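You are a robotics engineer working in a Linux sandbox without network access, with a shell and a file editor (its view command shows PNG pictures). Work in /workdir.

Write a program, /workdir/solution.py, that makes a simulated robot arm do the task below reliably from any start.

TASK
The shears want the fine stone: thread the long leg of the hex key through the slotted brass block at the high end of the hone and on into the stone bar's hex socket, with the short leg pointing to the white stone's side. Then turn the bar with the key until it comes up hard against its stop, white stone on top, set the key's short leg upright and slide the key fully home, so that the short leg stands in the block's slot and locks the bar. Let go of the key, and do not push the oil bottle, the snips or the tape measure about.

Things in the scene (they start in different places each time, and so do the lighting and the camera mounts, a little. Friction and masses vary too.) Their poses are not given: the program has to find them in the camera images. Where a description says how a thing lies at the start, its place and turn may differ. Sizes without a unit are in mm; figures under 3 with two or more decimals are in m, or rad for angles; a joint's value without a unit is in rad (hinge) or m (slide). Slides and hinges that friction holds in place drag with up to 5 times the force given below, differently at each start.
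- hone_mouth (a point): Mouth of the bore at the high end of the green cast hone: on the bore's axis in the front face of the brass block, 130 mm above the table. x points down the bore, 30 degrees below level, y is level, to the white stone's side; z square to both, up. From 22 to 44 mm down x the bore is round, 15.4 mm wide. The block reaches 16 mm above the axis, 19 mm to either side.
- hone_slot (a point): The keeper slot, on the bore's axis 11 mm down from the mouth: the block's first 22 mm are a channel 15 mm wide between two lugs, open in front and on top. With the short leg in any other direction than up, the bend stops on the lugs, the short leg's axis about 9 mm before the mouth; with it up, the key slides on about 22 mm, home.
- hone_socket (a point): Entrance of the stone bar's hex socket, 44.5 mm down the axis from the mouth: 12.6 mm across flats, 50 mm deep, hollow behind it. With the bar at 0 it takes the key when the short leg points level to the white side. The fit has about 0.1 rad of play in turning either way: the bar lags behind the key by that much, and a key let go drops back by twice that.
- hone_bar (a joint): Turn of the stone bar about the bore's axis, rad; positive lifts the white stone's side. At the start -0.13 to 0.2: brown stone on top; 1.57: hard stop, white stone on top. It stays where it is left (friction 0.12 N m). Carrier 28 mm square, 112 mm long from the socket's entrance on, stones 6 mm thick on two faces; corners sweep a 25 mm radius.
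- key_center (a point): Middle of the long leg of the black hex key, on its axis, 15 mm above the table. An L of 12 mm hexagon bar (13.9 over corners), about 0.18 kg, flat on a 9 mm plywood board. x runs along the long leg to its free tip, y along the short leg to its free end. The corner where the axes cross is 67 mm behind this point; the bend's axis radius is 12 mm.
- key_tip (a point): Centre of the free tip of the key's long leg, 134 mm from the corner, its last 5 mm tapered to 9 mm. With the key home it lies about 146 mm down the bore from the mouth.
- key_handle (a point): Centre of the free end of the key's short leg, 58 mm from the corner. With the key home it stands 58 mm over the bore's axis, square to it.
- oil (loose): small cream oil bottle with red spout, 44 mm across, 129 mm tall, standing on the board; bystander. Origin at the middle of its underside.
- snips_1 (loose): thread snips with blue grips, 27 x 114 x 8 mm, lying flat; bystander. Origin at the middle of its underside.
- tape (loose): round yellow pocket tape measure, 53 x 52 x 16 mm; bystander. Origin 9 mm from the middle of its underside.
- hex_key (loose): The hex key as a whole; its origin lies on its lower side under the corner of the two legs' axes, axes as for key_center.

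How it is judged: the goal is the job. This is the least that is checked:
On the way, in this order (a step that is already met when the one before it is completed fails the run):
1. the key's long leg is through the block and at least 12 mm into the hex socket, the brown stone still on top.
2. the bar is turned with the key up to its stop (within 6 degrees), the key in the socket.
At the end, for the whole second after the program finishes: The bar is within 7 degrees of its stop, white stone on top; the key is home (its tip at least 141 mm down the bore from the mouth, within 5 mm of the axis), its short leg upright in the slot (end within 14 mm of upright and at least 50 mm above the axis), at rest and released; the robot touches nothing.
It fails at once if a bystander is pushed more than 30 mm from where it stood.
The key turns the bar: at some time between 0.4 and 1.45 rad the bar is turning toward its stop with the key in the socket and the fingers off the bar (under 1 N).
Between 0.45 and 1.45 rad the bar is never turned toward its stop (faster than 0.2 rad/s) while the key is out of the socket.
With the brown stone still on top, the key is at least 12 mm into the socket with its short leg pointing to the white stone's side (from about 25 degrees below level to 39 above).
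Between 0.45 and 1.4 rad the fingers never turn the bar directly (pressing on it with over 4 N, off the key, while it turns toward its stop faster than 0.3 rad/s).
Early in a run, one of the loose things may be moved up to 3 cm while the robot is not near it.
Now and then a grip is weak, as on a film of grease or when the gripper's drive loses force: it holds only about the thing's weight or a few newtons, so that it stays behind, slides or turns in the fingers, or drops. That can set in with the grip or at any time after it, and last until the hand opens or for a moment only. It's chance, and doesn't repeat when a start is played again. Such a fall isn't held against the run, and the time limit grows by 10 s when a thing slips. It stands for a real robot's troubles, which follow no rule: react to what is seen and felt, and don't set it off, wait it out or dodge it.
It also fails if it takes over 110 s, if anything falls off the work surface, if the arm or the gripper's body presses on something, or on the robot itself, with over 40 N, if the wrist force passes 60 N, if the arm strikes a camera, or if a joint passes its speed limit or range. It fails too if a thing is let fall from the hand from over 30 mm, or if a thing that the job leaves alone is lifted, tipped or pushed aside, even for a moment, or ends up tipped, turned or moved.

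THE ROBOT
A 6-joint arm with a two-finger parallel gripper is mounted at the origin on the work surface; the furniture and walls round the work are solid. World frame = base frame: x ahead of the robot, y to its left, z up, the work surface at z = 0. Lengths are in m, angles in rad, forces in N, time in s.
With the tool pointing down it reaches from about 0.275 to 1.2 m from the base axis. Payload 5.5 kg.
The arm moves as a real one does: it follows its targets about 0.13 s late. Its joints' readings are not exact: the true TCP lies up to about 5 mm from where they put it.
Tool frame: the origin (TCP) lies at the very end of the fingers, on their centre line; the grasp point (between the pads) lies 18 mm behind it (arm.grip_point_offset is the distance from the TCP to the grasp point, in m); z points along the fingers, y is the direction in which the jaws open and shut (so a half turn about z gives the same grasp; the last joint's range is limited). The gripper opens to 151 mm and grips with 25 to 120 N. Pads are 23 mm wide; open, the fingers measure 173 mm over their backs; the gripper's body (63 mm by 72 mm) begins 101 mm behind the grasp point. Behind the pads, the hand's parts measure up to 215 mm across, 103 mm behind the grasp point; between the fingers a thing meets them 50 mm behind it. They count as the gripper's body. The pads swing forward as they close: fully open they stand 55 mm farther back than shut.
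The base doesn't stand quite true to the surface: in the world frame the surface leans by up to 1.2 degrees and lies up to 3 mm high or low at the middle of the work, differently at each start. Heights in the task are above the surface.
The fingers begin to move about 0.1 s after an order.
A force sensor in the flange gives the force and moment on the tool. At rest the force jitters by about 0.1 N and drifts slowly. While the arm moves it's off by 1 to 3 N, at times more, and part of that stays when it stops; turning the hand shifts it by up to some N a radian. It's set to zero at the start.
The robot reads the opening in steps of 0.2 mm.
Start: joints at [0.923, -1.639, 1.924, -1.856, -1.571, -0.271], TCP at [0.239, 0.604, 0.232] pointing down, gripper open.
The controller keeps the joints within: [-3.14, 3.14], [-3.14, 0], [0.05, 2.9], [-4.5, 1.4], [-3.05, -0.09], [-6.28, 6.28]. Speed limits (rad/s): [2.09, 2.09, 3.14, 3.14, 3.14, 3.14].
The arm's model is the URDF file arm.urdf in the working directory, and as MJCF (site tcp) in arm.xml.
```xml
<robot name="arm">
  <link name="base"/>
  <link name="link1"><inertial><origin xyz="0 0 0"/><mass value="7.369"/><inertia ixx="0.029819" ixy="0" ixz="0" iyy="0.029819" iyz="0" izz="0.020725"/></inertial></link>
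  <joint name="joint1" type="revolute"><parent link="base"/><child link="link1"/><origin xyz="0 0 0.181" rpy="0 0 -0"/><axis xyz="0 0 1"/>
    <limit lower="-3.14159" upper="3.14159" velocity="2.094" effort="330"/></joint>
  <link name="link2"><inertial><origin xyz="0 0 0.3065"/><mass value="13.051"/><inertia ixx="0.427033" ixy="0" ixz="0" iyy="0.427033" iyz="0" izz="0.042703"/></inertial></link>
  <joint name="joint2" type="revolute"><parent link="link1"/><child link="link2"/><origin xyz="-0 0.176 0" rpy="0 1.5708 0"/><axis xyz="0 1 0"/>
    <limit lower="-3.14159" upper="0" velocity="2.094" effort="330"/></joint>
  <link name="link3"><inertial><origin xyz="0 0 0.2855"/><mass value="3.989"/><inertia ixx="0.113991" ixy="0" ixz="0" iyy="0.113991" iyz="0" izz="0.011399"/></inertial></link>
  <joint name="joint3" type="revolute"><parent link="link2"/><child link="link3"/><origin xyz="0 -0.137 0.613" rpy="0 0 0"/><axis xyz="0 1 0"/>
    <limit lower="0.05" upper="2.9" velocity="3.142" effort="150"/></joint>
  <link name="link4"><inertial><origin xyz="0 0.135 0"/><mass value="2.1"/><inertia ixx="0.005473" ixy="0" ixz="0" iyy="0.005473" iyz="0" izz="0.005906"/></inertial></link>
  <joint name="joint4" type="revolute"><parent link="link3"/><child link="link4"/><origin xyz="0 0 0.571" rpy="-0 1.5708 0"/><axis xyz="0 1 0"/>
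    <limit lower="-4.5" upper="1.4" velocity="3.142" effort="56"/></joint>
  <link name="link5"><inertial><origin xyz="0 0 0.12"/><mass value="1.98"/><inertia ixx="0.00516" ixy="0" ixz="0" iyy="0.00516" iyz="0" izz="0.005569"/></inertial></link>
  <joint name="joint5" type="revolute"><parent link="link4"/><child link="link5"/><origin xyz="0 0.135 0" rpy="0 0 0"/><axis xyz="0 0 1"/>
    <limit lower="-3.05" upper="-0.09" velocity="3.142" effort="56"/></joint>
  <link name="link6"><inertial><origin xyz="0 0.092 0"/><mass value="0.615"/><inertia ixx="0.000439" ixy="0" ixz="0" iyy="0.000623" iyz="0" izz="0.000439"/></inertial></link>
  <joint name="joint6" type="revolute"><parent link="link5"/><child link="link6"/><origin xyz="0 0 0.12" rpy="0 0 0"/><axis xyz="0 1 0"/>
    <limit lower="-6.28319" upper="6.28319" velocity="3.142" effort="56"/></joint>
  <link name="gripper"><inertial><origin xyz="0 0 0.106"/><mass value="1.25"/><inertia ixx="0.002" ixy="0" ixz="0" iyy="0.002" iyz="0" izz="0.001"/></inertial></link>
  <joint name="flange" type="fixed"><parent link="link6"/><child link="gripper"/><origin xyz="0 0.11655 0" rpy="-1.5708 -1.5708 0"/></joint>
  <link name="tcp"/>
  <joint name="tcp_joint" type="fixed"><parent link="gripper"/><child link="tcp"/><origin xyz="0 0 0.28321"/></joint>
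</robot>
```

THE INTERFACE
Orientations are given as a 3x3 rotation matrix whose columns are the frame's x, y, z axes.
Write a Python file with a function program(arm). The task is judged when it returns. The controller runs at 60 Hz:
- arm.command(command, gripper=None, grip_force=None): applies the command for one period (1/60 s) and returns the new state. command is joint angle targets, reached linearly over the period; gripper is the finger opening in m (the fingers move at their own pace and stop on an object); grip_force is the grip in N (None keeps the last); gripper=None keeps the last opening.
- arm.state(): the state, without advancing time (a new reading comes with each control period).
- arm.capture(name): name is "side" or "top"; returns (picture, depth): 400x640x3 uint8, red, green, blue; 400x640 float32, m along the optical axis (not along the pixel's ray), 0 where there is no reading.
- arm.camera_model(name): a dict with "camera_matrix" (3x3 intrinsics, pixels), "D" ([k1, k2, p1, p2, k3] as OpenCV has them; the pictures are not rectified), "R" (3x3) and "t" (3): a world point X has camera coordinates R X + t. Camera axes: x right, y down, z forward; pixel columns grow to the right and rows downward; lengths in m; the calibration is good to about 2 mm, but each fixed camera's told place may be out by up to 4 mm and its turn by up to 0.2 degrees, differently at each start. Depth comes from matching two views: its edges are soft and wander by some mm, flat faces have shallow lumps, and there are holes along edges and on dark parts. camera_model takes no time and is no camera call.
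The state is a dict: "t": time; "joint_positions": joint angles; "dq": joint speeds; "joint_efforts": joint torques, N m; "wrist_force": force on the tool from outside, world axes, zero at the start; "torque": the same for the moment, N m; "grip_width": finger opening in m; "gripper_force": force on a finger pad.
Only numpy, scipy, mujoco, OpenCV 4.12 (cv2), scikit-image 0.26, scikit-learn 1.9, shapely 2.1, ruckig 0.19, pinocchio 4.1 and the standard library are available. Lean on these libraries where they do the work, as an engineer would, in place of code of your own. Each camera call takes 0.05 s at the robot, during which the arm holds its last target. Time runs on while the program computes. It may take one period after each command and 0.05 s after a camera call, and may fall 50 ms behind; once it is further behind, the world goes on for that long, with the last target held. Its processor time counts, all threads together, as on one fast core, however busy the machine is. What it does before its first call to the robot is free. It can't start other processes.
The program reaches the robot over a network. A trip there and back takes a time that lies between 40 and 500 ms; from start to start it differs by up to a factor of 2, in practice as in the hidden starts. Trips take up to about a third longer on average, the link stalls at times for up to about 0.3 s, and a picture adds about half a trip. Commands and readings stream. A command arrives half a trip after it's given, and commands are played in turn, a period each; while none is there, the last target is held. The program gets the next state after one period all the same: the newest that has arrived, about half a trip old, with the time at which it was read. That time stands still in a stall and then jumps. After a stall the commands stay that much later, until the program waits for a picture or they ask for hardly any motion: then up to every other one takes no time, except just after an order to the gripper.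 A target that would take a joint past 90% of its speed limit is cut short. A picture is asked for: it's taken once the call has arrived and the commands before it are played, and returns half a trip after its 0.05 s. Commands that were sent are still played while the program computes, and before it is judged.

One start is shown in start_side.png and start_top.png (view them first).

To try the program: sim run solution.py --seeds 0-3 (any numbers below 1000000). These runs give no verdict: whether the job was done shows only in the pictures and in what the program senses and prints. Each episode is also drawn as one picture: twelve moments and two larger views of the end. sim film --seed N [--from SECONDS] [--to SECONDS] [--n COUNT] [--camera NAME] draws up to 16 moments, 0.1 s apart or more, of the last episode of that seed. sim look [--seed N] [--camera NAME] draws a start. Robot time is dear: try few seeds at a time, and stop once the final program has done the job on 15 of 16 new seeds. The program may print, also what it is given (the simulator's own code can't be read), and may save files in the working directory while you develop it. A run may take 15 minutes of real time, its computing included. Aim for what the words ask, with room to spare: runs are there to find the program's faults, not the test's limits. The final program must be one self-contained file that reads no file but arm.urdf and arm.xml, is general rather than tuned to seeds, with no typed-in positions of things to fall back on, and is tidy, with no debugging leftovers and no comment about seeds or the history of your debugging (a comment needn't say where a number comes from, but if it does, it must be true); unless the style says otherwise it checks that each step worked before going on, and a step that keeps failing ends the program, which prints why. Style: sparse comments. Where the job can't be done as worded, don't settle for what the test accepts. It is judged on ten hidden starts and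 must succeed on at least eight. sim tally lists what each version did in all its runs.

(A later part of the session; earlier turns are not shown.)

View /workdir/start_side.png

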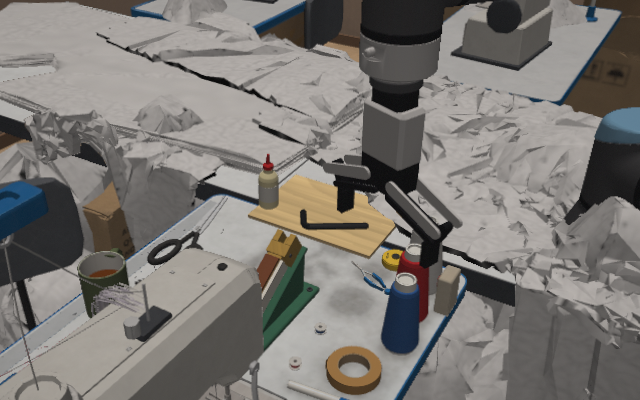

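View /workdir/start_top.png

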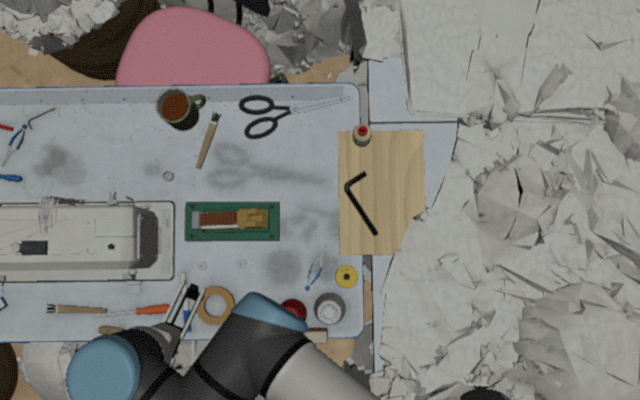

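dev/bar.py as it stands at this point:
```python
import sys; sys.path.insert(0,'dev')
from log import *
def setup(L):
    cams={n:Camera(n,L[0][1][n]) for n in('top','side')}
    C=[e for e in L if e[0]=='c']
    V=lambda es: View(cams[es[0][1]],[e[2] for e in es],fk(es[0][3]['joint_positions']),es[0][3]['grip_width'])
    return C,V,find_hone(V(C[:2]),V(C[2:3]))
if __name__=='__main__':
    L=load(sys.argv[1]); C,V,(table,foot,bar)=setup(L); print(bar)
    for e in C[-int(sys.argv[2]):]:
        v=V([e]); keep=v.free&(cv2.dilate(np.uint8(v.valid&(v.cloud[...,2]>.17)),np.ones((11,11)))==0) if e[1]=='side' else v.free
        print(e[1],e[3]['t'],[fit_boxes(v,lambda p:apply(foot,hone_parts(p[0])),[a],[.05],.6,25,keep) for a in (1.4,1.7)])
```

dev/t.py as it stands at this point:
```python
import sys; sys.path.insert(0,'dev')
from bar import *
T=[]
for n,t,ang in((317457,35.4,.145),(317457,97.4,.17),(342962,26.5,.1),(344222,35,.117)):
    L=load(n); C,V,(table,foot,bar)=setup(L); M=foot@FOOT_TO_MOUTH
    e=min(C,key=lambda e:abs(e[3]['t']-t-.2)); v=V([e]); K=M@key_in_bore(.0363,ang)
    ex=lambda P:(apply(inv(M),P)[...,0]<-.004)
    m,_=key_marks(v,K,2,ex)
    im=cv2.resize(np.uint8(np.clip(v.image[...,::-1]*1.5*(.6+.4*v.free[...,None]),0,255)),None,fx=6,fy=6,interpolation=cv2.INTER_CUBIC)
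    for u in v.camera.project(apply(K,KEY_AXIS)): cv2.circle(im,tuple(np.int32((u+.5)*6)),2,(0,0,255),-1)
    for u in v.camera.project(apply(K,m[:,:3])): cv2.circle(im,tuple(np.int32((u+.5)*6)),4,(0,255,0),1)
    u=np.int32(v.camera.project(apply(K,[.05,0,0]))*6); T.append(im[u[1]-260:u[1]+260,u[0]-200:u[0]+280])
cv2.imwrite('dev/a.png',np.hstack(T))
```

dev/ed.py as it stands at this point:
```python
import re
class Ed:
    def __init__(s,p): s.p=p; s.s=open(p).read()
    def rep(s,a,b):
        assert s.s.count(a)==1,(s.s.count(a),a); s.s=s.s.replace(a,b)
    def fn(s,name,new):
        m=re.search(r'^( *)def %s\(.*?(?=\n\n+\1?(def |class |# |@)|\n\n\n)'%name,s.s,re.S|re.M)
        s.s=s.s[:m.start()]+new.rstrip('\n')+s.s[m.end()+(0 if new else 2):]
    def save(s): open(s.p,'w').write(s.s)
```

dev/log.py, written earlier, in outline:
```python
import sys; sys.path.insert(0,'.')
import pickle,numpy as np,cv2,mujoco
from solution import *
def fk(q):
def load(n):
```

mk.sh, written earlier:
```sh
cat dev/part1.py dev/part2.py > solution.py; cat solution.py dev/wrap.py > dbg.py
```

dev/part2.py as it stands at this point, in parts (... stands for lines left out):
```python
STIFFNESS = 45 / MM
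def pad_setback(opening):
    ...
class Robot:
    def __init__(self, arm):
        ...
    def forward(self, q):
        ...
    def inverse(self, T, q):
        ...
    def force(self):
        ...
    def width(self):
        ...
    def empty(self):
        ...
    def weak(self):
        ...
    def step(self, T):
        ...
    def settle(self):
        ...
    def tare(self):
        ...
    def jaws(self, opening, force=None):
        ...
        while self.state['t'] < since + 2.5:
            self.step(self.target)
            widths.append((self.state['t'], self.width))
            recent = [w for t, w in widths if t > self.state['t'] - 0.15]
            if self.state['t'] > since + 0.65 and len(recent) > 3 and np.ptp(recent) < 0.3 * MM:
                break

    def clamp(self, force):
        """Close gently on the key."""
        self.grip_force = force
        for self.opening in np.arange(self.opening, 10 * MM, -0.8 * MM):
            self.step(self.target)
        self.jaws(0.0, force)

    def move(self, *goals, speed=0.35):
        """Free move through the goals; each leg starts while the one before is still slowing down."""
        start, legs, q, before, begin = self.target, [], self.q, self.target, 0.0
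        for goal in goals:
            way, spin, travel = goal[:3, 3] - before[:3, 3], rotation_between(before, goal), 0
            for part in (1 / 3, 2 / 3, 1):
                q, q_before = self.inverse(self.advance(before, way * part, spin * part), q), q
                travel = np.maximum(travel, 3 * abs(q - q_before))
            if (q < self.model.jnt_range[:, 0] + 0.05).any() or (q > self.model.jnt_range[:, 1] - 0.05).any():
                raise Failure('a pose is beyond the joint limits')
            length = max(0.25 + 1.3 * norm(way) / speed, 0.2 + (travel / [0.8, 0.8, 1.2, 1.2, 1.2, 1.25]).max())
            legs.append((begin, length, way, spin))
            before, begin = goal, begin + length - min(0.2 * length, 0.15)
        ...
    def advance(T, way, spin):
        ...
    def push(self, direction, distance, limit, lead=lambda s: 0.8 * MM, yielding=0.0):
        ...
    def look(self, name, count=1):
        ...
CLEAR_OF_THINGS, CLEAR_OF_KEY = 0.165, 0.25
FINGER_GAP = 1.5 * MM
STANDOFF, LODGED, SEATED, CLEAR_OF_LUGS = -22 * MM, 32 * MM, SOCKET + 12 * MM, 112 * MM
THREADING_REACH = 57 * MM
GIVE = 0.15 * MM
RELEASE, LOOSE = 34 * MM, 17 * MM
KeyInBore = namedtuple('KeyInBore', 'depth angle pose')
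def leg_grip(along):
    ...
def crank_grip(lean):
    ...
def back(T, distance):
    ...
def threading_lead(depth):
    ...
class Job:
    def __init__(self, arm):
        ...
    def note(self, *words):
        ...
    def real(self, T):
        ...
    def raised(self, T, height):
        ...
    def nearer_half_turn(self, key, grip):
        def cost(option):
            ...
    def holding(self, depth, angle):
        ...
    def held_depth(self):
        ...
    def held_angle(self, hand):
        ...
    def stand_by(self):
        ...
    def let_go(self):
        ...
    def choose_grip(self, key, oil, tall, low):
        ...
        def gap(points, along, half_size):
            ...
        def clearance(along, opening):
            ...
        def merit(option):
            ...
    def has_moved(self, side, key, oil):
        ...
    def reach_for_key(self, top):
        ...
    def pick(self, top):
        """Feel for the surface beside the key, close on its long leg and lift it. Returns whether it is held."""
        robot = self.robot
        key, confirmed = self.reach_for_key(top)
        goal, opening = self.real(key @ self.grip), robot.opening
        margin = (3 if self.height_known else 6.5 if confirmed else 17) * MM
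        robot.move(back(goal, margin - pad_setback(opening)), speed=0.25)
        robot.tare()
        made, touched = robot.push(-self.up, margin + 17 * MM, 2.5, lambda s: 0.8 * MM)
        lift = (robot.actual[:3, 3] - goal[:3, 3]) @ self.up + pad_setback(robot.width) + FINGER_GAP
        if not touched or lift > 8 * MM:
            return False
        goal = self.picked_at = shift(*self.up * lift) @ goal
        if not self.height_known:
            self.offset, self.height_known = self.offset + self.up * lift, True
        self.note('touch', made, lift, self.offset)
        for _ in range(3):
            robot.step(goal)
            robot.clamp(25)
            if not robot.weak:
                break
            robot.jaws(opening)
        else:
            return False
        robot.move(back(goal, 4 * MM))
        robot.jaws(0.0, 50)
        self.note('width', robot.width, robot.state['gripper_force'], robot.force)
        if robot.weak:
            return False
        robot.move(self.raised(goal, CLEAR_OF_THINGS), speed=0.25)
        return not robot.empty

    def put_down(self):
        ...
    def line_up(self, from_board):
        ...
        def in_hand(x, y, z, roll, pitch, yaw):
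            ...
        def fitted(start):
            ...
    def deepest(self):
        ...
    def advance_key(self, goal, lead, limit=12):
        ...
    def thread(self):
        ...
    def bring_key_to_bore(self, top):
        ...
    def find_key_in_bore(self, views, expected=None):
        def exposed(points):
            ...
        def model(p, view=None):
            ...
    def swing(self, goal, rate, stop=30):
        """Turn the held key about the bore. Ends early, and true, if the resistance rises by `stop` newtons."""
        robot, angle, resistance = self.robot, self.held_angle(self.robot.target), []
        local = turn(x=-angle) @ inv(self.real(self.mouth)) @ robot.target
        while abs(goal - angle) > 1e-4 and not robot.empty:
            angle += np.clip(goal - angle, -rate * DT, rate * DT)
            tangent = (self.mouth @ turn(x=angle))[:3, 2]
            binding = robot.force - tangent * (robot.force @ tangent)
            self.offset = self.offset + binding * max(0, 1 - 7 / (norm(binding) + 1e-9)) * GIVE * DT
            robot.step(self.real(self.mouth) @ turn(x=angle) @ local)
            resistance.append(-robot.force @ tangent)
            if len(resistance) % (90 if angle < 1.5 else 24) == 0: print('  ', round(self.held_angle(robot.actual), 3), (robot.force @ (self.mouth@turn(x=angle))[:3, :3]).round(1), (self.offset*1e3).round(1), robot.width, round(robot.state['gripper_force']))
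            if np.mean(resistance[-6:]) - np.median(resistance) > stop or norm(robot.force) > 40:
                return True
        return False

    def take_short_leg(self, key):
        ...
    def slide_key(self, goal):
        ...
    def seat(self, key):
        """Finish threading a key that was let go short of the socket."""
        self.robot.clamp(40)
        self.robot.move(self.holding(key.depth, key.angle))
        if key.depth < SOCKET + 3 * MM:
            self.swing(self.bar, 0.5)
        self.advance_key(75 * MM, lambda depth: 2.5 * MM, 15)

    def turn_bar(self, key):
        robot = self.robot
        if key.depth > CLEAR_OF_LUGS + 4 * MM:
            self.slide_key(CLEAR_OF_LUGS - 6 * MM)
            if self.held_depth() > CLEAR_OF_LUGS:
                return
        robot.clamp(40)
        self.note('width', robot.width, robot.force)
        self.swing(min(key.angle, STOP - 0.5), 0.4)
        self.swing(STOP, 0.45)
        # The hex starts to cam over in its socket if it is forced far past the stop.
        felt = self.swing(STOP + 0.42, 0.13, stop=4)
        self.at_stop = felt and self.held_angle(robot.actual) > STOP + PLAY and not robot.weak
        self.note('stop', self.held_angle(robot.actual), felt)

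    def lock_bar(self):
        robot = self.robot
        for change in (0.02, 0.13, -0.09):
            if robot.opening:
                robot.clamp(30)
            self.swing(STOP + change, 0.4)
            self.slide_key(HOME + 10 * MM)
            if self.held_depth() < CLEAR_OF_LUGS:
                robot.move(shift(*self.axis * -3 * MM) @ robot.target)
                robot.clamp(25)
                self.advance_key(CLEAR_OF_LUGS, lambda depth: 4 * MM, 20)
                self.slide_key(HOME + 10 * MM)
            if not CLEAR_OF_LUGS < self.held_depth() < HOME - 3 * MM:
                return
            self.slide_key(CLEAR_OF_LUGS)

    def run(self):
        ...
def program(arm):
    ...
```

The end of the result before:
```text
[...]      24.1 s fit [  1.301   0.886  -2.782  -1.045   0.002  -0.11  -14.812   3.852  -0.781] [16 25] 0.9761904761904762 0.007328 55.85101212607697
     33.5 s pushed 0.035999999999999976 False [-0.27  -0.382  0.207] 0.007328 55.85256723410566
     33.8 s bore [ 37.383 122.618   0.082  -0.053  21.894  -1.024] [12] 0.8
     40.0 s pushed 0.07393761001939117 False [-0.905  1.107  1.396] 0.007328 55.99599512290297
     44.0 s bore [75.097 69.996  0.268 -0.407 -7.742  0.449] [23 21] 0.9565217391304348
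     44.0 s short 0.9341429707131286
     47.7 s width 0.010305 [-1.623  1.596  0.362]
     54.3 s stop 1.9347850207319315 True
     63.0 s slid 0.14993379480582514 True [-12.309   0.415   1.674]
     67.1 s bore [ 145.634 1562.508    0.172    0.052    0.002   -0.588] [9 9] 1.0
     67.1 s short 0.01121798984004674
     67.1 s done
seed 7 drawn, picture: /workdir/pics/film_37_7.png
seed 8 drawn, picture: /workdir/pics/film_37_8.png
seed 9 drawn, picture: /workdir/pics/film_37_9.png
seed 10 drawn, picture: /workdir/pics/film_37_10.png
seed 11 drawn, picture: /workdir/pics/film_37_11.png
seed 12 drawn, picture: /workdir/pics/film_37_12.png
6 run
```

```bash
cd /workdir; cat > dev/t.py <<'E'
import sys; sys.path.insert(0,'dev')
from bar import *
im=np.full((900,1600,3),255,np.uint8)
for k,(n,t0,t1) in enumerate([(317457,48.6,56.8),(337583,50.4,59.2),(346094,47.2,55.2),(328191,43.2,52.2),(333484,45.6,54.5),(316020,46.6,55.8),(344222,48.2,57.4),(342962,39.3,48.4)]):
    L=load(n); C,V,(table,foot,bar)=setup(L); M=foot@FOOT_TO_MOUTH; rows=[]
    for e in L:
        if e[0]=='s' and t0<e[3]['t']<t1:
            s=e[3]; A=fk(s['joint_positions']); W=apply(A,[0,0,-.39976]); F=s['wrist_force']
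            tq=s['torque']-3.28*np.cross(A[:3,2],[0,0,-1]); z=M[:3,:3].T@A[:3,2]; ang=np.arctan2(z[1],-z[2])+np.pi/4
            t=(M@turn(x=ang))[:3,2]
            rows.append([ang,-F@t,tq@M[:3,0]/.28,s['gripper_force']/10,-(tq+np.cross(W-M[:3,3],F))@M[:3,0]/.045/3])
    r=np.array(rows); r[:,[1,2,4]]-=r[:8,[1,2,4]].mean(0); r[:,1:]=cv2.blur(r[:,1:].copy(),(1,4)); ox,oy=k%4*400,k//4*450+260
    for a in (0,1.57,1.67,1.8,1.9,2): cv2.line(im,(int(ox+50+a*170),oy-240),(int(ox+50+a*170),oy+180),(210,)*3)
    for f in range(-10,16,5): cv2.line(im,(ox,oy-f*15),(ox+395,oy-f*15),(210,)*3 if f else (0,0,0))
    for c,col in((1,(0,0,255)),(2,(255,0,0)),(3,(0,160,0))): cv2.polylines(im,[np.int32(np.c_[ox+50+r[:,0]*170,oy-r[:,c]*15])],False,col)
    cv2.putText(im,str(n),(ox+10,oy-230),0,.6,(0,0,0))
cv2.imwrite('dev/a.png',im)
E
python3 dev/t.py; python3 dev/log.py 337583 50.9 52.4 6
```

View /workdir/dev/a.png

```text
50.91 [500.3 368.5 144.3] [ 0. -0. -0.] [-4.8 -8.8  1.2] [ 1.56 -2.29  0.09] 24.3 0
51.04 [500.3 368.5 144.3] [0. 0. 0.] [ -4.3 -10.3   1.4] [ 2.18 -2.12  0.09] 18.5 1
51.14 [500.3 368.7 144.3] [-0.1  0.2 -0. ] [ -4.1 -12.3   2.6] [ 2.85 -1.96  0.08] 14.0 2
51.25 [500.3 368.6 144.3] [-0.   0.1  0. ] [-4.9 -9.8 -0.1] [ 2.04 -2.15 -0.01] 10.3 41
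51.33 [500.3 368.6 144.3] [-0.   0.1  0. ] [-4.8 -9.5  0.1] [ 2.03 -2.17 -0.01] 10.3 41
51.44 [500.3 368.6 144.2] [0.  0.2 0. ] [ -5.1 -10.8   1.8] [ 2.32 -2.24  0.06] 13.1 8
51.54 [500.3 368.6 144.2] [0.  0.2 0. ] [ -4.7 -10.6   1.8] [ 2.25 -2.26  0.06] 13.1 6
51.63 [500.3 368.6 144.2] [ 0.6  0.1 -1. ] [ -4.6 -10.2   1.9] [ 2.26 -2.24  0.07] 13.3 5
51.74 [500.3 368.6 144.2] [ 1.6  0.1 -2.4] [ -4.8 -10.6   1.9] [ 2.26 -2.25  0.06] 13.3 5
51.85 [500.1 368.6 144. ] [ 2.8  0.3 -3.7] [ -5.8 -10.7   1.6] [ 2.21 -2.39  0.08] 13.3 5
51.94 [499.7 368.8 144.3] [ 3.6  0.4 -4.7] [-5.7 -8.   1.6] [ 1.52 -2.49  0.07] 13.3 5
52.04 [499.2 369.7 145.8] [ 3.3  0.5 -4.9] [-4.9 -9.3  1.9] [ 1.84 -2.35  0.07] 13.3 5
52.14 [498.7 370.4 147.1] [ 3.3  0.5 -5.1] [-4.9 -9.5  1.5] [ 1.77 -2.29  0.07] 13.3 5
52.23 [498.2 371.  148.3] [ 3.3  0.4 -5.3] [-5.5 -8.1  0.5] [ 1.59 -2.38 -0.03] 10.1 43
52.33 [497.5 371.8 149.9] [ 3.3  0.4 -5.2] [-5.  -9.   0.1] [ 1.68 -2.06 -0.04] 10.1 43
52.40 [497.1 372.2 150.7] [ 3.7  0.4 -5.7] [-4.1 -8.9 -0.7] [ 1.5  -1.84 -0.05] 10.1 43
```

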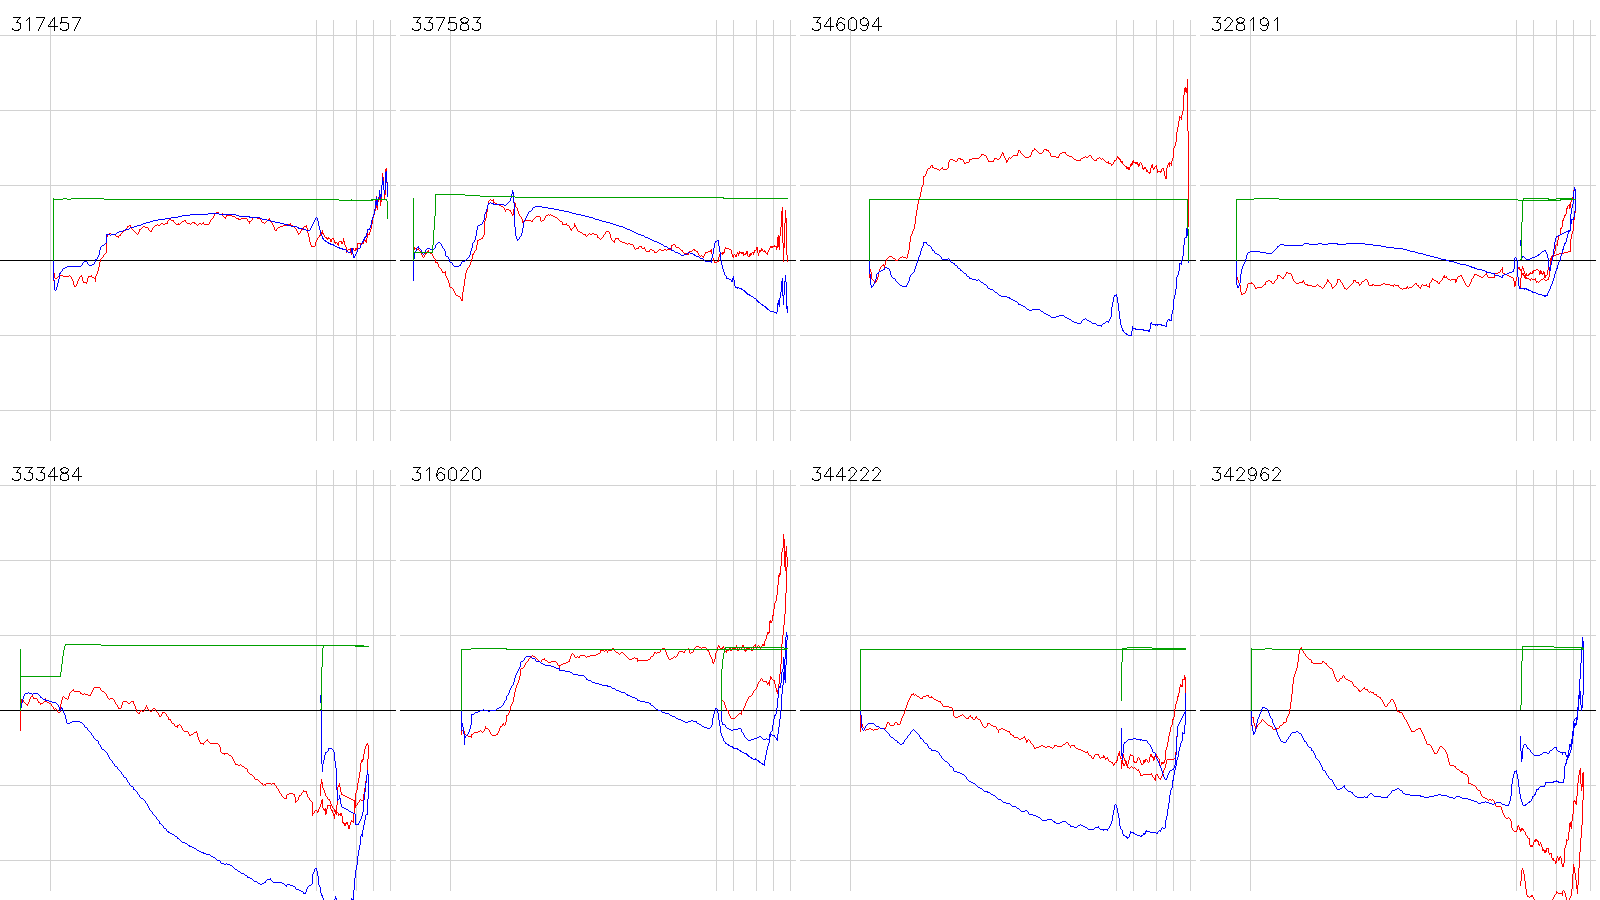

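```bash
cd /workdir; python3 - <<'E'
import sys; sys.path.insert(0,'dev')
from ed import Ed
e=Ed('dev/part2.py')
e.fn('clamp','''    def clamp(self, force):
        """Close gently on the key, and once more if the grip is weak. Returns whether it holds."""
        start = self.opening
        for attempt in range(3):
            if attempt:
                self.jaws(start, force)
            self.grip_force = force
            for opening in np.arange(start, 10 * MM, -0.8 * MM):
                self.opening = opening
                self.step(self.target)
            self.jaws(0.0, force)
            if self.empty or not self.weak:
                break
        return not self.weak
''')
e.rep('''        for _ in range(3):
            robot.step(goal)
            robot.clamp(25)
            if not robot.weak:
                break
            robot.jaws(opening)
        else:
            return False
''','''        robot.step(goal)
        if not robot.clamp(25):
            return False
''')
e.rep('''            if np.mean(resistance[-6:]) - np.median(resistance) > stop or norm(robot.force) > 40:
''','''            recent = np.mean(resistance[-8:])
            least = min(least, recent) if len(resistance) > 20 else least
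            if recent - least > stop or norm(robot.force) > 40:
''')
e.rep("robot, angle, resistance = self.robot, self.held_angle(self.robot.target), []","robot, angle, resistance, least = self.robot, self.held_angle(self.robot.target), [], np.inf")
e.rep("self.swing(STOP + 0.42, 0.13, stop=4)","self.swing(STOP + 0.45, 0.13, stop=2.8)")
e.rep('''        robot.clamp(40)
        self.note('width', robot.width, robot.force)
''','''        if not robot.clamp(40):
            return
''')
e.rep('''        self.robot.clamp(40)
''','''        if not self.robot.clamp(40):
            return
''')
e.fn('lock_bar','''    def lock_bar(self):
        robot = self.robot
        if robot.opening and not robot.clamp(30):
            return
        self.swing(STOP, 0.4)
        self.slide_key(HOME + 10 * MM)
        if self.held_depth() < CLEAR_OF_LUGS:
            robot.move(shift(*self.axis * -3 * MM) @ robot.target)
            if robot.clamp(25):
                self.advance_key(CLEAR_OF_LUGS, lambda depth: 4 * MM, 20)
                self.slide_key(HOME + 10 * MM)
''')
e.save()
E
sh mk.sh
cat > dev/fault.py <<'E'

_PLAN = {344222: 'carry', 316584: 'rolled', 328191: 'thread40', 333484: 'standoff'}
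_step = Robot.step
_S = {'n': 0, 'done': False, 'job': None}
_init = Job.__init__
def _ji(s, arm):
    _init(s, arm); _S['job'] = s; _S['kind'] = _PLAN.get(int(arm.name[-10:-4])); print('FAULT', _S['kind'])
Job.__init__ = _ji
def _fs(s, T):
    j = _S['job']
    if j and not _S['done'] and s.opening == 0 and j.picked_at is not None and s.target[2, 3] > .12:
        k, d, a = _S['kind'], j.held_depth(), j.held_angle(s.target)
        far = norm(s.target[:2, 3] - j.picked_at[:2, 3])
        if (k == 'carry' and far > .05 or k == 'rolled' and abs(d - STANDOFF) < .002 and abs(a + .7) < .02
                or k == 'thread40' and j.offset_known and d > .04 or k == 'standoff' and j.offset_known and d > -.006):
            _S['done'], _S['n'] = True, 30; print('DROP at', s.state['t'])
    if _S['n']:
        _S['n'] -= 1; o = s.opening; s.opening = .022; _step(s, T); s.opening = o
    else: _step(s, T)
Robot.step = _fs
E
cat dbg.py dev/fault.py > fault.py; sim run fault.py --seeds 4,6,10,11 | grep -v -e '^       [01-]' -e still
```

```text
seed 4: ran (84.13 s, 1.91 s of it while the program computed)
  peaks (forces smoothed over 0.04 s; joint_speed as a share of its limit): {'wrist_N': 25.26, 'joint_speed': 0.68}
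  printed:
    /workdir/dev/logs/344222.pkl
      0.7 s bar 0.14375226127511787 yaw 1.3227313665784872
    FAULT carry
      1.6 s grip (0.042, 0.04) 0.014 1066 824
      8.2 s grip (0.042, 0.04) 0.014 1066 824
     14.3 s touch 0.002858629647067176 0.005123562185068823 [0.    0.    0.007]
     16.5 s width 0.007328 55.851554545224644 [-0.527 -0.338 -2.925]
    DROP at 18.9333
     24.6 s bore [ 148. 1160.    0.    0.    0.    0.] [0 0] 0.0
     24.6 s short 0.9225276455602002
     24.6 s grip (0.042, 0.04) 0.014 852 642
     30.7 s touch 0.004723576400413295 -0.0002025273658256923 [0.    0.    0.007]
     33.0 s width 0.007328 55.821326446075545 [ 0.01   0.032 -2.482]
     38.8 s fit [ 2.716  0.637  7.217 -1.774 -0.001 -0.285 -7.032  4.284  0.181] [17 29] 1.0 0.007328 55.85980157787162
     48.5 s pushed 0.03600000000000006 False [ 0.04  -0.909 -0.085] 0.007328 55.86114057023224
     48.8 s bore [ 37.367 117.598   0.007  -0.014  22.083 -15.159] [17] 1.0
     54.9 s pushed 0.07320803333581058 False [-0.387 -0.125 -0.066] 0.007328 55.85922467428645
     59.2 s bore [75.202 59.623  0.217 -0.414 -7.475 -0.265] [23 22] 0.9782608695652174
     59.2 s short 0.9225515806751148
     69.1 s stop 1.879737890057187 True
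     78.2 s slid 0.1489647186297838 True [-13.896   0.208   1.788]
     82.2 s bore [ 145.734 1569.634    0.058    0.052    0.061   -0.195] [9 9] 1.0
     82.2 s short 0.0016595107181021423
     82.2 s done
seed 6: ran (82.48 s, 2.36 s of it while the program computed)
  peaks (forces smoothed over 0.04 s; joint_speed as a share of its limit): {'wrist_N': 24.19, 'joint_speed': 0.66}
  printed:
    /workdir/dev/logs/316584.pkl
      0.5 s bar 0.08907534785368622 yaw 1.5050695145868056
    FAULT rolled
      1.3 s grip (0.042, 0.04) 0.014 1103 8
     10.0 s grip (0.042, 0.04) 0.014 1067 3
     17.2 s touch 0.004704011143641827 0.0032918784668644653 [ 0.    -0.     0.006]
     19.5 s width 0.007328 55.80257230329153 [ 0.194  0.007 -2.492]
    DROP at 23.2667
     26.2 s fit [  -6.041   -1.559    5.905  -23.41    -0.009   -0.21  -376.506 -233.384    1.434] [15  0] 0.3409090909090909 -0.0 0.0
     30.3 s bore [148. 680.   0.   0.   0.   0.] [0 0] 0.0
     30.3 s short 0.9905813929706543
     30.3 s grip (0.042, 0.04) 0.014 863 0
     35.4 s touch 0.004527953802865259 -3.5421684240464525e-06 [ 0.    -0.     0.006]
     37.6 s width 0.007328 55.828281530339154 [ 0.202 -0.18  -2.844]
     42.8 s fit [  0.526   1.903   6.85    0.685   0.004  -0.972 -12.469  -5.708   0.255] [15 29] 1.0 0.007328 55.859330388120725
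     50.9 s pushed 0.03599999999999999 False [-0.219 -0.003 -0.38 ] 0.007328 55.85749400197528
     51.1 s bore [35.94  69.29  -0.069  0.044  1.216  4.066] [19] 0.95
     56.4 s pushed 0.07570515977991578 False [-0.736  1.282  0.872] 0.007328 55.93986428433254
     60.5 s bore [ 77.529  -6.815   0.333  -0.637 -11.05   -0.82 ] [22 21] 0.9772727272727273
     60.5 s short 0.990460472157262
     69.6 s stop 1.7821540701658032 True
     76.8 s slid 0.15024903205581155 True [-14.755  -0.1     3.266]
     80.8 s bore [ 145.776 1570.757    0.107    0.342    1.657   -0.362] [9 9] 1.0
     80.8 s short 0.02011954965061365
     80.8 s done
seed 10: ran (80.94 s, 1.57 s of it while the program computed)
  peaks (forces smoothed over 0.04 s; joint_speed as a share of its limit): {'wrist_N': 23.81, 'joint_speed': 0.6}
  printed:
    /workdir/dev/logs/328191.pkl
      0.5 s bar 0.012234156703401538 yaw 1.3659815123117602
    FAULT thread40
      1.3 s grip (0.042, 0.04) 0.014 1037 10
      7.5 s grip (0.042, 0.04) 0.014 1037 10
     14.6 s touch 0.007033931677845064 0.0009607740553453565 [ 0.    -0.    -0.003]
     16.8 s width 0.007328 55.77395332813467 [-0.029  0.383 -2.552]
     22.3 s fit [  0.18   -0.184  -3.307  -1.095  -0.002  -0.649 -18.304   8.418   0.321] [17 25] 0.9767441860465116 0.007328 55.801213039521826
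     30.9 s pushed 0.036000000000000004 False [-0.226 -0.053  0.187] 0.007328 55.80072407487023
     31.1 s bore [35.817 13.777 -0.008  0.007 -1.142  1.141] [16] 0.9411764705882353
    DROP at 31.8167
     33.0 s pushed 0.0436571445125252 True [-12.309   1.191   9.709] 0.005038 46.9046089615214
     35.3 s pushed 0.04552413281285936 True [-11.973   1.023   7.875] 0.004351 45.30253610551881
     37.9 s pushed 0.045237346632817005 True [-11.938   0.387   8.01 ] 0.003206 40.197588785231346
     38.3 s pushed 0.04150000000000004 False [2.426 1.261 4.822] 0.002977 38.27108795045376
     42.5 s bore [   45.763 -1100.466    -0.083     0.152   -58.117    -3.678] [30 24] 0.9818181818181818
     42.5 s short 1.0161149421281248
     54.5 s pushed 0.07499999999999996 False [-0.431  1.583 -1.621] 0.009847 41.282798785758814
     57.8 s bore [ 72.584 -69.965   0.572  -0.527  -8.313  -5.691] [23 23] 1.0
     57.8 s short 1.0243733070336634
     67.5 s stop 1.8471552253775796 True
     75.3 s slid 0.15125138803368143 True [-13.97    0.11    2.149]
     79.3 s bore [ 146.158 1575.319    0.055    0.027   -1.388   -0.189] [9 9] 1.0
     79.3 s short 0.012941223183835357
     79.3 s done
seed 11: ran (100.77 s, 2.33 s of it while the program computed)
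  peaks (forces smoothed over 0.04 s; joint_speed as a share of its limit): {'wrist_N': 22.6, 'joint_speed': 0.59}
  printed:
    /workdir/dev/logs/333484.pkl
      0.6 s bar -0.04224696857163837 yaw 1.704965069657303
    FAULT standoff
      1.4 s grip (0.042, 0.04) 0.014 39 0
      7.9 s grip (0.042, 0.04) 0.014 39 0
     16.4 s touch 0.009706981070704 -0.0016529267015648812 [ 0.    -0.     0.002]
     18.7 s width 0.007328 54.87384099324572 [-0.242 -0.134 -1.667]
     19.8 s the grip on the key did not hold
     23.3 s bore [  132.903 -1254.405    -0.012     0.009     0.188     0.125] [0 2] 0.18181818181818182
     23.3 s short 1.0774668224400121
     23.3 s grip (0.042, 0.04) 0.014 32 0
     29.1 s touch 0.004570871800951945 -6.787921146050131e-05 [ 0.    -0.     0.002]
     31.2 s width 0.007328 55.81856518474524 [ 0.107 -0.202 -2.252]
     36.8 s fit [  4.63    5.828   3.229  -0.261   0.012  -0.133 -24.535   4.79   -1.479] [14 26] 0.975609756097561 0.007328 55.846711257181596
    DROP at 37.4417
     38.4 s pushed -0.0028466666666667473 False [-0.01  -0.061  0.03 ] 0.001374 0.0
     38.4 s the key did not go into the bore
     42.2 s bore [  132.064 -1273.28     -0.017     0.006     0.089     0.135] [0 2] 0.18181818181818182
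     42.2 s short 1.0787306891850073
     42.2 s grip (0.042, 0.04) 0.014 1176 666
     52.0 s touch 0.014814305496787352 -0.010298273432446327 [0.005 0.006 0.003]
     54.2 s width 0.008702 54.98386401940081 [ 0.262  0.418 -2.47 ]
     59.4 s fit [ 4.91   4.913  1.701 -1.108 -0.017  4.612 32.34  30.016 -3.431] [12 25] 0.9487179487179487 0.008702 55.01726772143254
     68.1 s pushed 0.03599999999999995 False [-0.131 -0.499  0.309] 0.008702 55.00833452259063
     68.4 s bore [  35.247 -100.862   -0.116    0.051    4.777    0.933] [16] 1.0
     73.8 s pushed 0.07361896525760686 False [-1.235 -0.414 -1.774] 0.008702 54.78424002247266
     77.9 s bore [  75.092 -175.929    0.549   -0.417   -8.422   -7.219] [23 23] 1.0
     77.9 s short 1.0774596481281253
     87.5 s stop 1.7616212545288983 True
     94.9 s slid 0.14765378270929452 True [-12.88    0.069   2.115]
     99.0 s bore [ 146.122 1574.959    0.003    0.064   -0.713   -0.013] [9 9] 1.0
     99.0 s short -0.0023335512058777026
     99.0 s done
seed 4 drawn, picture: /workdir/pics/film_41_4.png
seed 6 drawn, picture: /workdir/pics/film_41_6.png
seed 10 drawn, picture: /workdir/pics/film_41_10.png
seed 11 drawn, picture: /workdir/pics/film_41_11.png
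4 run
```

```bash
cd /workdir; cat > dev/fault2.py <<'E'

_PLAN = {344222: 'flip', 316584: 'flip', 328191: 'crowd'}
_S = {'done': False, 'oil': None}
_init, _lu, _fo, _fl = Job.__init__, Job.line_up, find_oil, Job.choose_grip
def _ji(s, arm):
    _init(s, arm); _S['kind'] = _PLAN.get(int(arm.name[-10:-4])); print('FAULT', _S['kind'])
Job.__init__ = _ji
def _l(s, fb):
    if _S['kind'] == 'flip' and not _S['done']:
        _S['done'] = True; r = s.robot
        key = s.picked_at @ inv(s.grip); up = r.target[2, 3] - s.picked_at[2, 3]
        g = s.foot @ turn(x=1.25) @ s.grip; g[:3, 3] = apply(s.foot, [-.14, -.02, .11])
        lv = s.foot @ s.grip; lv[:3, 3] = apply(s.foot, [-.14, -.02, .17])
        r.move(lv); g[2, 3] = .17; r.move(g); r.opening = .03
        T = r.target
        for i in range(14): r.step(T @ turn(x=0))
        r.move(shift(0.04, 0, 0) @ T); r.jaws(0.0, 25); r.move(lv); return False
    return _lu(s, fb)
Job.line_up = _l
def _c(s, key, oil, tall, low):
    if _S['kind'] == 'crowd' and s.robot.state['t'] > 6.5:
        if _S['oil'] is None: _S['oil'] = apply(key, [.045, .045, -.006])
        oil = _S['oil']
    return _fl(s, key, oil, tall, low)
Job.choose_grip = _c
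def find_oil(v, t, n): return _fo(v, t, n) if _S['oil'] is None else _S['oil']
_rk = Job.reach_for_key
def _r(s, top):
    o = _rk(s, top); print('face', s.face)
    if _S['oil'] is not None: s.refuge = o[0][:3, 1] * -.035
    return o
Job.reach_for_key = _r
E
cat dbg.py dev/fault2.py > fault.py; sim run fault.py --seeds 4,6,10 | grep -v -e '^       [01-]' -e still
```

View /workdir/pics/film_41_11.png

```text
seed 4: stopped at 31.40 s: the force at the wrist passed 60 N (31.4 s, 1.69 s of it while the program computed)
  peaks (forces smoothed over 0.04 s; joint_speed as a share of its limit): {'wrist_N': 60.32, 'joint_speed': 0.68}
  printed:
    /workdir/dev/logs/344222.pkl
      0.7 s bar 0.14375226127511787 yaw 1.3227313665784872
    FAULT flip
      1.6 s grip (0.042, 0.04) 0.014 1066 824
      8.1 s grip (0.042, 0.04) 0.014 1066 824
    face 0.0
     14.3 s touch 0.002858097236086374 0.005131246178981705 [0.    0.    0.007]
     16.5 s width 0.007328 55.846613434914616 [-0.514 -0.378 -2.884]
     27.7 s bore [ 148. 1160.    0.    0.    0.    0.] [0 0] 0.0
     27.7 s short 0.9228981252147239
     27.7 s grip (0.042, 0.04) 0.014 932 546
    face 3.141592653589793
seed 6: ran (98.02 s, 2.16 s of it while the program computed)
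  peaks (forces smoothed over 0.04 s; joint_speed as a share of its limit): {'wrist_N': 24.49, 'joint_speed': 0.66}
  printed:
    /workdir/dev/logs/316584.pkl
      0.5 s bar 0.08907534785368622 yaw 1.5050695145868056
    FAULT flip
      1.3 s grip (0.042, 0.04) 0.014 1103 8
      9.9 s grip (0.042, 0.04) 0.014 1173 0
    face 0.0
     17.2 s touch 0.00474398115537469 0.00326768786269886 [ 0.    -0.     0.006]
     19.5 s width 0.007328 55.7994565617264 [ 0.119 -0.054 -2.532]
     29.9 s bore [148. 680.   0.   0.   0.   0.] [0 0] 0.0
     29.9 s short 0.9923011570893976
     29.9 s grip (0.042, 0.04) 0.014 846 5
    face 3.141592653589793
     35.5 s touch 0.003986859705226554 0.0005078667821099905 [ 0.    -0.     0.006]
     37.9 s width 0.007328 55.81618984855595 [ 0.041 -0.026 -2.803]
     43.1 s fit [ 0.306  2.674  7.608  2.488  0.005 -0.549  3.983 -6.06  -1.062] [15 19] 1.0 0.007328 55.85207404641551
     51.3 s pushed 0.03600000000000002 False [0.499 0.117 0.001] 0.007328 55.85129739869444
     51.5 s bore [  36.    3230.668   -0.054    0.034    3.397    5.46 ] [9] 0.9
       3.197 [ 0.2  0.3 -1. ] [0.3 2.7 7.6] 0.007328 56
       2.995 [-0.3  0.4 -0.3] [0.3 2.7 7.6] 0.007328 56
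       2.757 [0.6 1.5 0.7] [0.3 2.7 7.6] 0.007328 56
       2.527 [0.1 1.7 0.3] [0.3 2.7 7.6] 0.007328 56
     57.4 s bore [  41.932 2464.269   -0.077   -0.014  -53.656   44.234] [30 30] 0.9836065573770492
     57.4 s short 0.9914338507730595
       2.397 [ 0.2 -1.3  1.3] [0.3 2.7 7.6] 0.010305 40
       2.211 [ 0.7 -0.7  2.5] [0.3 2.7 7.6] 0.010305 40
     71.7 s pushed 0.07024442993452833 True [-15.32    5.468   7.782] 0.010305 41.54441723127093
     75.0 s bore [ 70.526 -33.958   0.473  -0.689 -12.06   -3.492] [24 23] 0.9791666666666666
     75.0 s short 0.9924335664219753
     84.5 s stop 1.8460050161085908 True
     92.2 s slid 0.1497889098325499 True [-13.779   0.078   2.932]
     96.4 s bore [ 145.739 1569.518    0.107    0.345    1.583   -0.365] [9 9] 1.0
     96.4 s short 0.01981984027933912
     96.4 s done
seed 10: ran (82.4 s, 1.74 s of it while the program computed)
  peaks (forces smoothed over 0.04 s; joint_speed as a share of its limit): {'wrist_N': 25.52, 'joint_speed': 0.59}
  printed:
    /workdir/dev/logs/328191.pkl
      0.5 s bar 0.01364204476520902 yaw 1.3661695971870265
    FAULT crowd
      1.3 s grip (0.042, 0.04) 0.014 1032 10
      7.5 s grip (0.10200000000000001, 0.04) 0.014 1110 10
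    face 0.0
     14.9 s touch 0.007066318936151237 0.0009203749306238192 [ 0.    -0.    -0.003]
     17.2 s width 0.007328 55.64968464141714 [-0.124 -0.085 -1.843]
     18.2 s moving the key to where it can be gripped near its bend
     23.6 s put (0.094, False)
     28.2 s bore [  132.488 -1478.664    -0.019     0.023    -0.211     0.097] [1 1] 0.6666666666666666
     28.2 s short 1.0024805694557204
     28.2 s grip (0.042, 0.03) 0.012467799760998141 482 0
    face 0.0
     33.9 s touch 0.004136749477052703 0.0003612667517775641 [ 0.    -0.    -0.003]
     36.0 s width 0.007328 55.771620507730404 [-0.17  -0.1   -2.224]
     41.5 s fit [  0.199  -0.683  -2.967  -0.477  -0.003  -0.761 -19.116   7.567  -0.256] [17 25] 0.9767441860465116 0.007328 55.799028260225896
     49.9 s pushed 0.035999999999999976 False [-0.308  0.119  0.082] 0.007328 55.8318904459923
     50.1 s bore [35.796 11.584 -0.016  0.015 -5.006  4.669] [16] 0.9411764705882353
     55.5 s pushed 0.07449441296107767 False [-0.816  1.763  1.041] 0.007328 55.9936478630334
     59.6 s bore [ 75.621 -76.281   0.113  -0.405  -6.408  -0.013] [23 22] 0.9782608695652174
     59.6 s short 1.013964196618295
     69.2 s stop 1.8353541930916153 True
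     76.7 s slid 0.15599999999999997 False [-9.775  0.122  1.488]
     80.7 s bore [ 146.285 1575.8      0.067    0.033   -1.489   -0.225] [9 9] 1.0
     80.7 s short 0.009371991333604182
     80.7 s done
seed 4 drawn, picture: /workdir/pics/film_44_4.png
seed 6 drawn, picture: /workdir/pics/film_44_6.png
seed 10 drawn, picture: /workdir/pics/film_44_10.png
3 run
```

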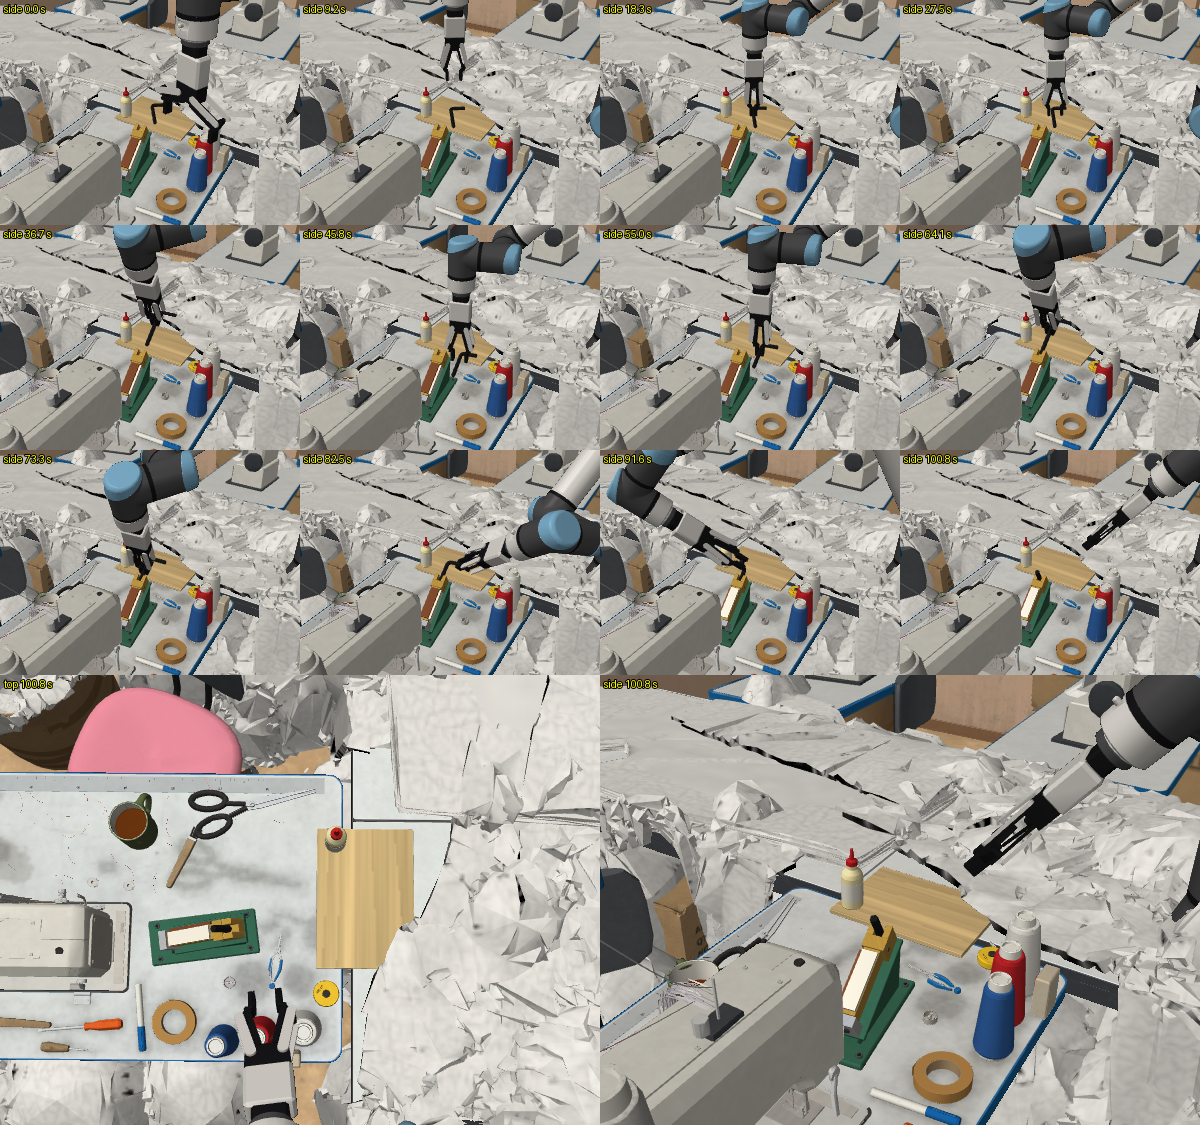

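```bash
cd /workdir; python3 dev/log.py 344222 30.9 31.6 3
```

View /workdir/pics/film_44_4.png

```text
30.90 [390.6 280.7  88.3] [ 0.3  0.3 66.8] [-9.2 -5.  -0.8] [ 0.19 -0.33  0.11] 40.1 0
30.95 [390.4 280.7  75.8] [ 0.3  0.3 57.4] [-10.7  -6.   -0.1] [ 0.21 -0.34  0.11] 40.1 0
31.02 [390.1 280.6  57.7] [ 0.2  0.2 40.8] [-10.1  -4.4   0.4] [ 0.2  -0.34  0.11] 40.1 0
31.05 [389.9 280.6  52.1] [ 0.1  0.1 35.6] [-10.3  -5.4   0.5] [ 0.2  -0.34  0.11] 40.1 0
31.10 [389.6 280.5  42.1] [-0.   0.  25.5] [-10.6  -6.    1.2] [ 0.21 -0.34  0.12] 40.1 0
31.12 [389.5 280.5  39.1] [-0.  -0.  22.6] [-9.7 -5.5  1.1] [ 0.2  -0.32  0.11] 40.1 0
31.17 [389.2 280.4  31.3] [-0.2 -0.1 14.7] [-9.8 -5.5  0.5] [ 0.19 -0.33  0.11] 40.1 0
31.25 [389.  280.4  22.5] [-0.2 -0.2  5.9] [-9.6 -6.   0.5] [ 0.21 -0.33  0.11] 40.1 0
```

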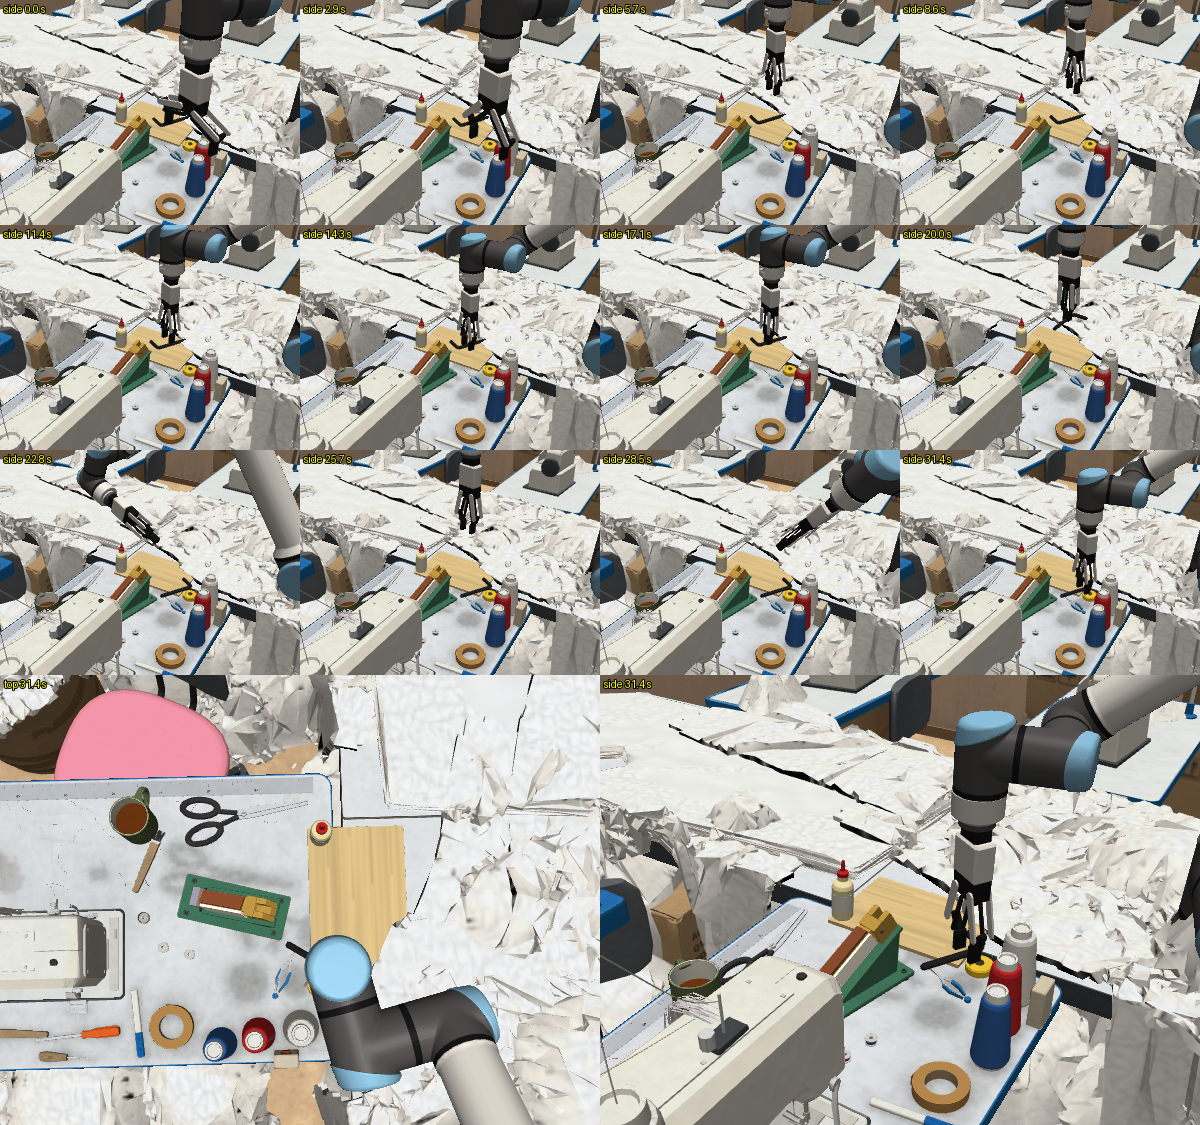

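```bash
cd /workdir; cat > dev/t.py <<'E'
import sys; sys.path.insert(0,'dev')
from log import *
import glob
hand=shift(.239,.604,.232+.05)@turn(z=1.194)@turn(x=np.pi); T=[]
for i,f in enumerate(sorted(glob.glob('dev/cap_*.pkl'))):
    d=pickle.load(open(f,'rb')); top=View(Camera('top',d['top_m']),d['top'][:1],hand,.15)
    h=top.hsv(); P=top.camera.on_plane(top.camera.rays,np.eye(4),.01)
    tape=(norm(P[...,:2]-[.34,.28],axis=2)<.05)&(P[...,0]<.375)&(h[...,1]>90)&(h[...,0]>15)&(h[...,0]<40)
    board=(abs(P[...,0]-.52)<.1)&(abs(P[...,1]-.22)<.06)&(h[...,2]>90)
    print(i,'tape',np.percentile(h[tape],[25,50,90],axis=0)[:,:2].T.ravel(),'board',np.percentile(h[board],[50,99],axis=0)[:,:2].T.ravel())
E
python3 dev/t.py
```

```text
0 tape [ 24.  25.  25. 143. 153. 157.] board [25. 25. 79. 84.]
1 tape [ 24.    24.    24.   142.75 150.   154.  ] board [ 19.    27.    83.   174.98]
2 tape [ 24.  24.  24. 146. 153. 156.] board [21. 22. 74. 79.]
3 tape [ 23.  23.  24. 146. 153. 156.] board [20. 26. 81. 88.]
4 tape [ 23.   24.   24.  128.  136.  139.1] board [18. 19. 72. 75.]
5 tape [ 24.  24.  25. 146. 154. 158.] board [ 19.   29.   75.  160.1]
6 tape [ 23.  24.  24. 147. 156. 160.] board [17. 18. 82. 86.]
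7 tape [ 24.  24.  24. 147. 156. 160.] board [22. 23. 77. 81.]
8 tape [ 24.  24.  24. 146. 155. 159.] board [22. 23. 73. 77.]
9 tape [ 24.  24.  24. 130. 135. 139.] board [20. 21. 77. 81.]
10 tape [ 24.  24.  25. 144. 152. 155.] board [21. 22. 67. 71.]
11 tape [ 24.  24.  24. 146. 154. 158.] board [21. 22. 80. 84.]
12 tape [ 23.  24.  24. 132. 139. 142.] board [17. 18. 73. 76.]
13 tape [ 23.  24.  24. 147. 157. 160.] board [21. 22. 80. 84.]
14 tape [ 24.    24.    24.   142.75 150.   154.  ] board [20. 21. 78. 83.]
15 tape [ 23.  24.  24. 128. 135. 138.] board [19. 20. 74. 77.]
```

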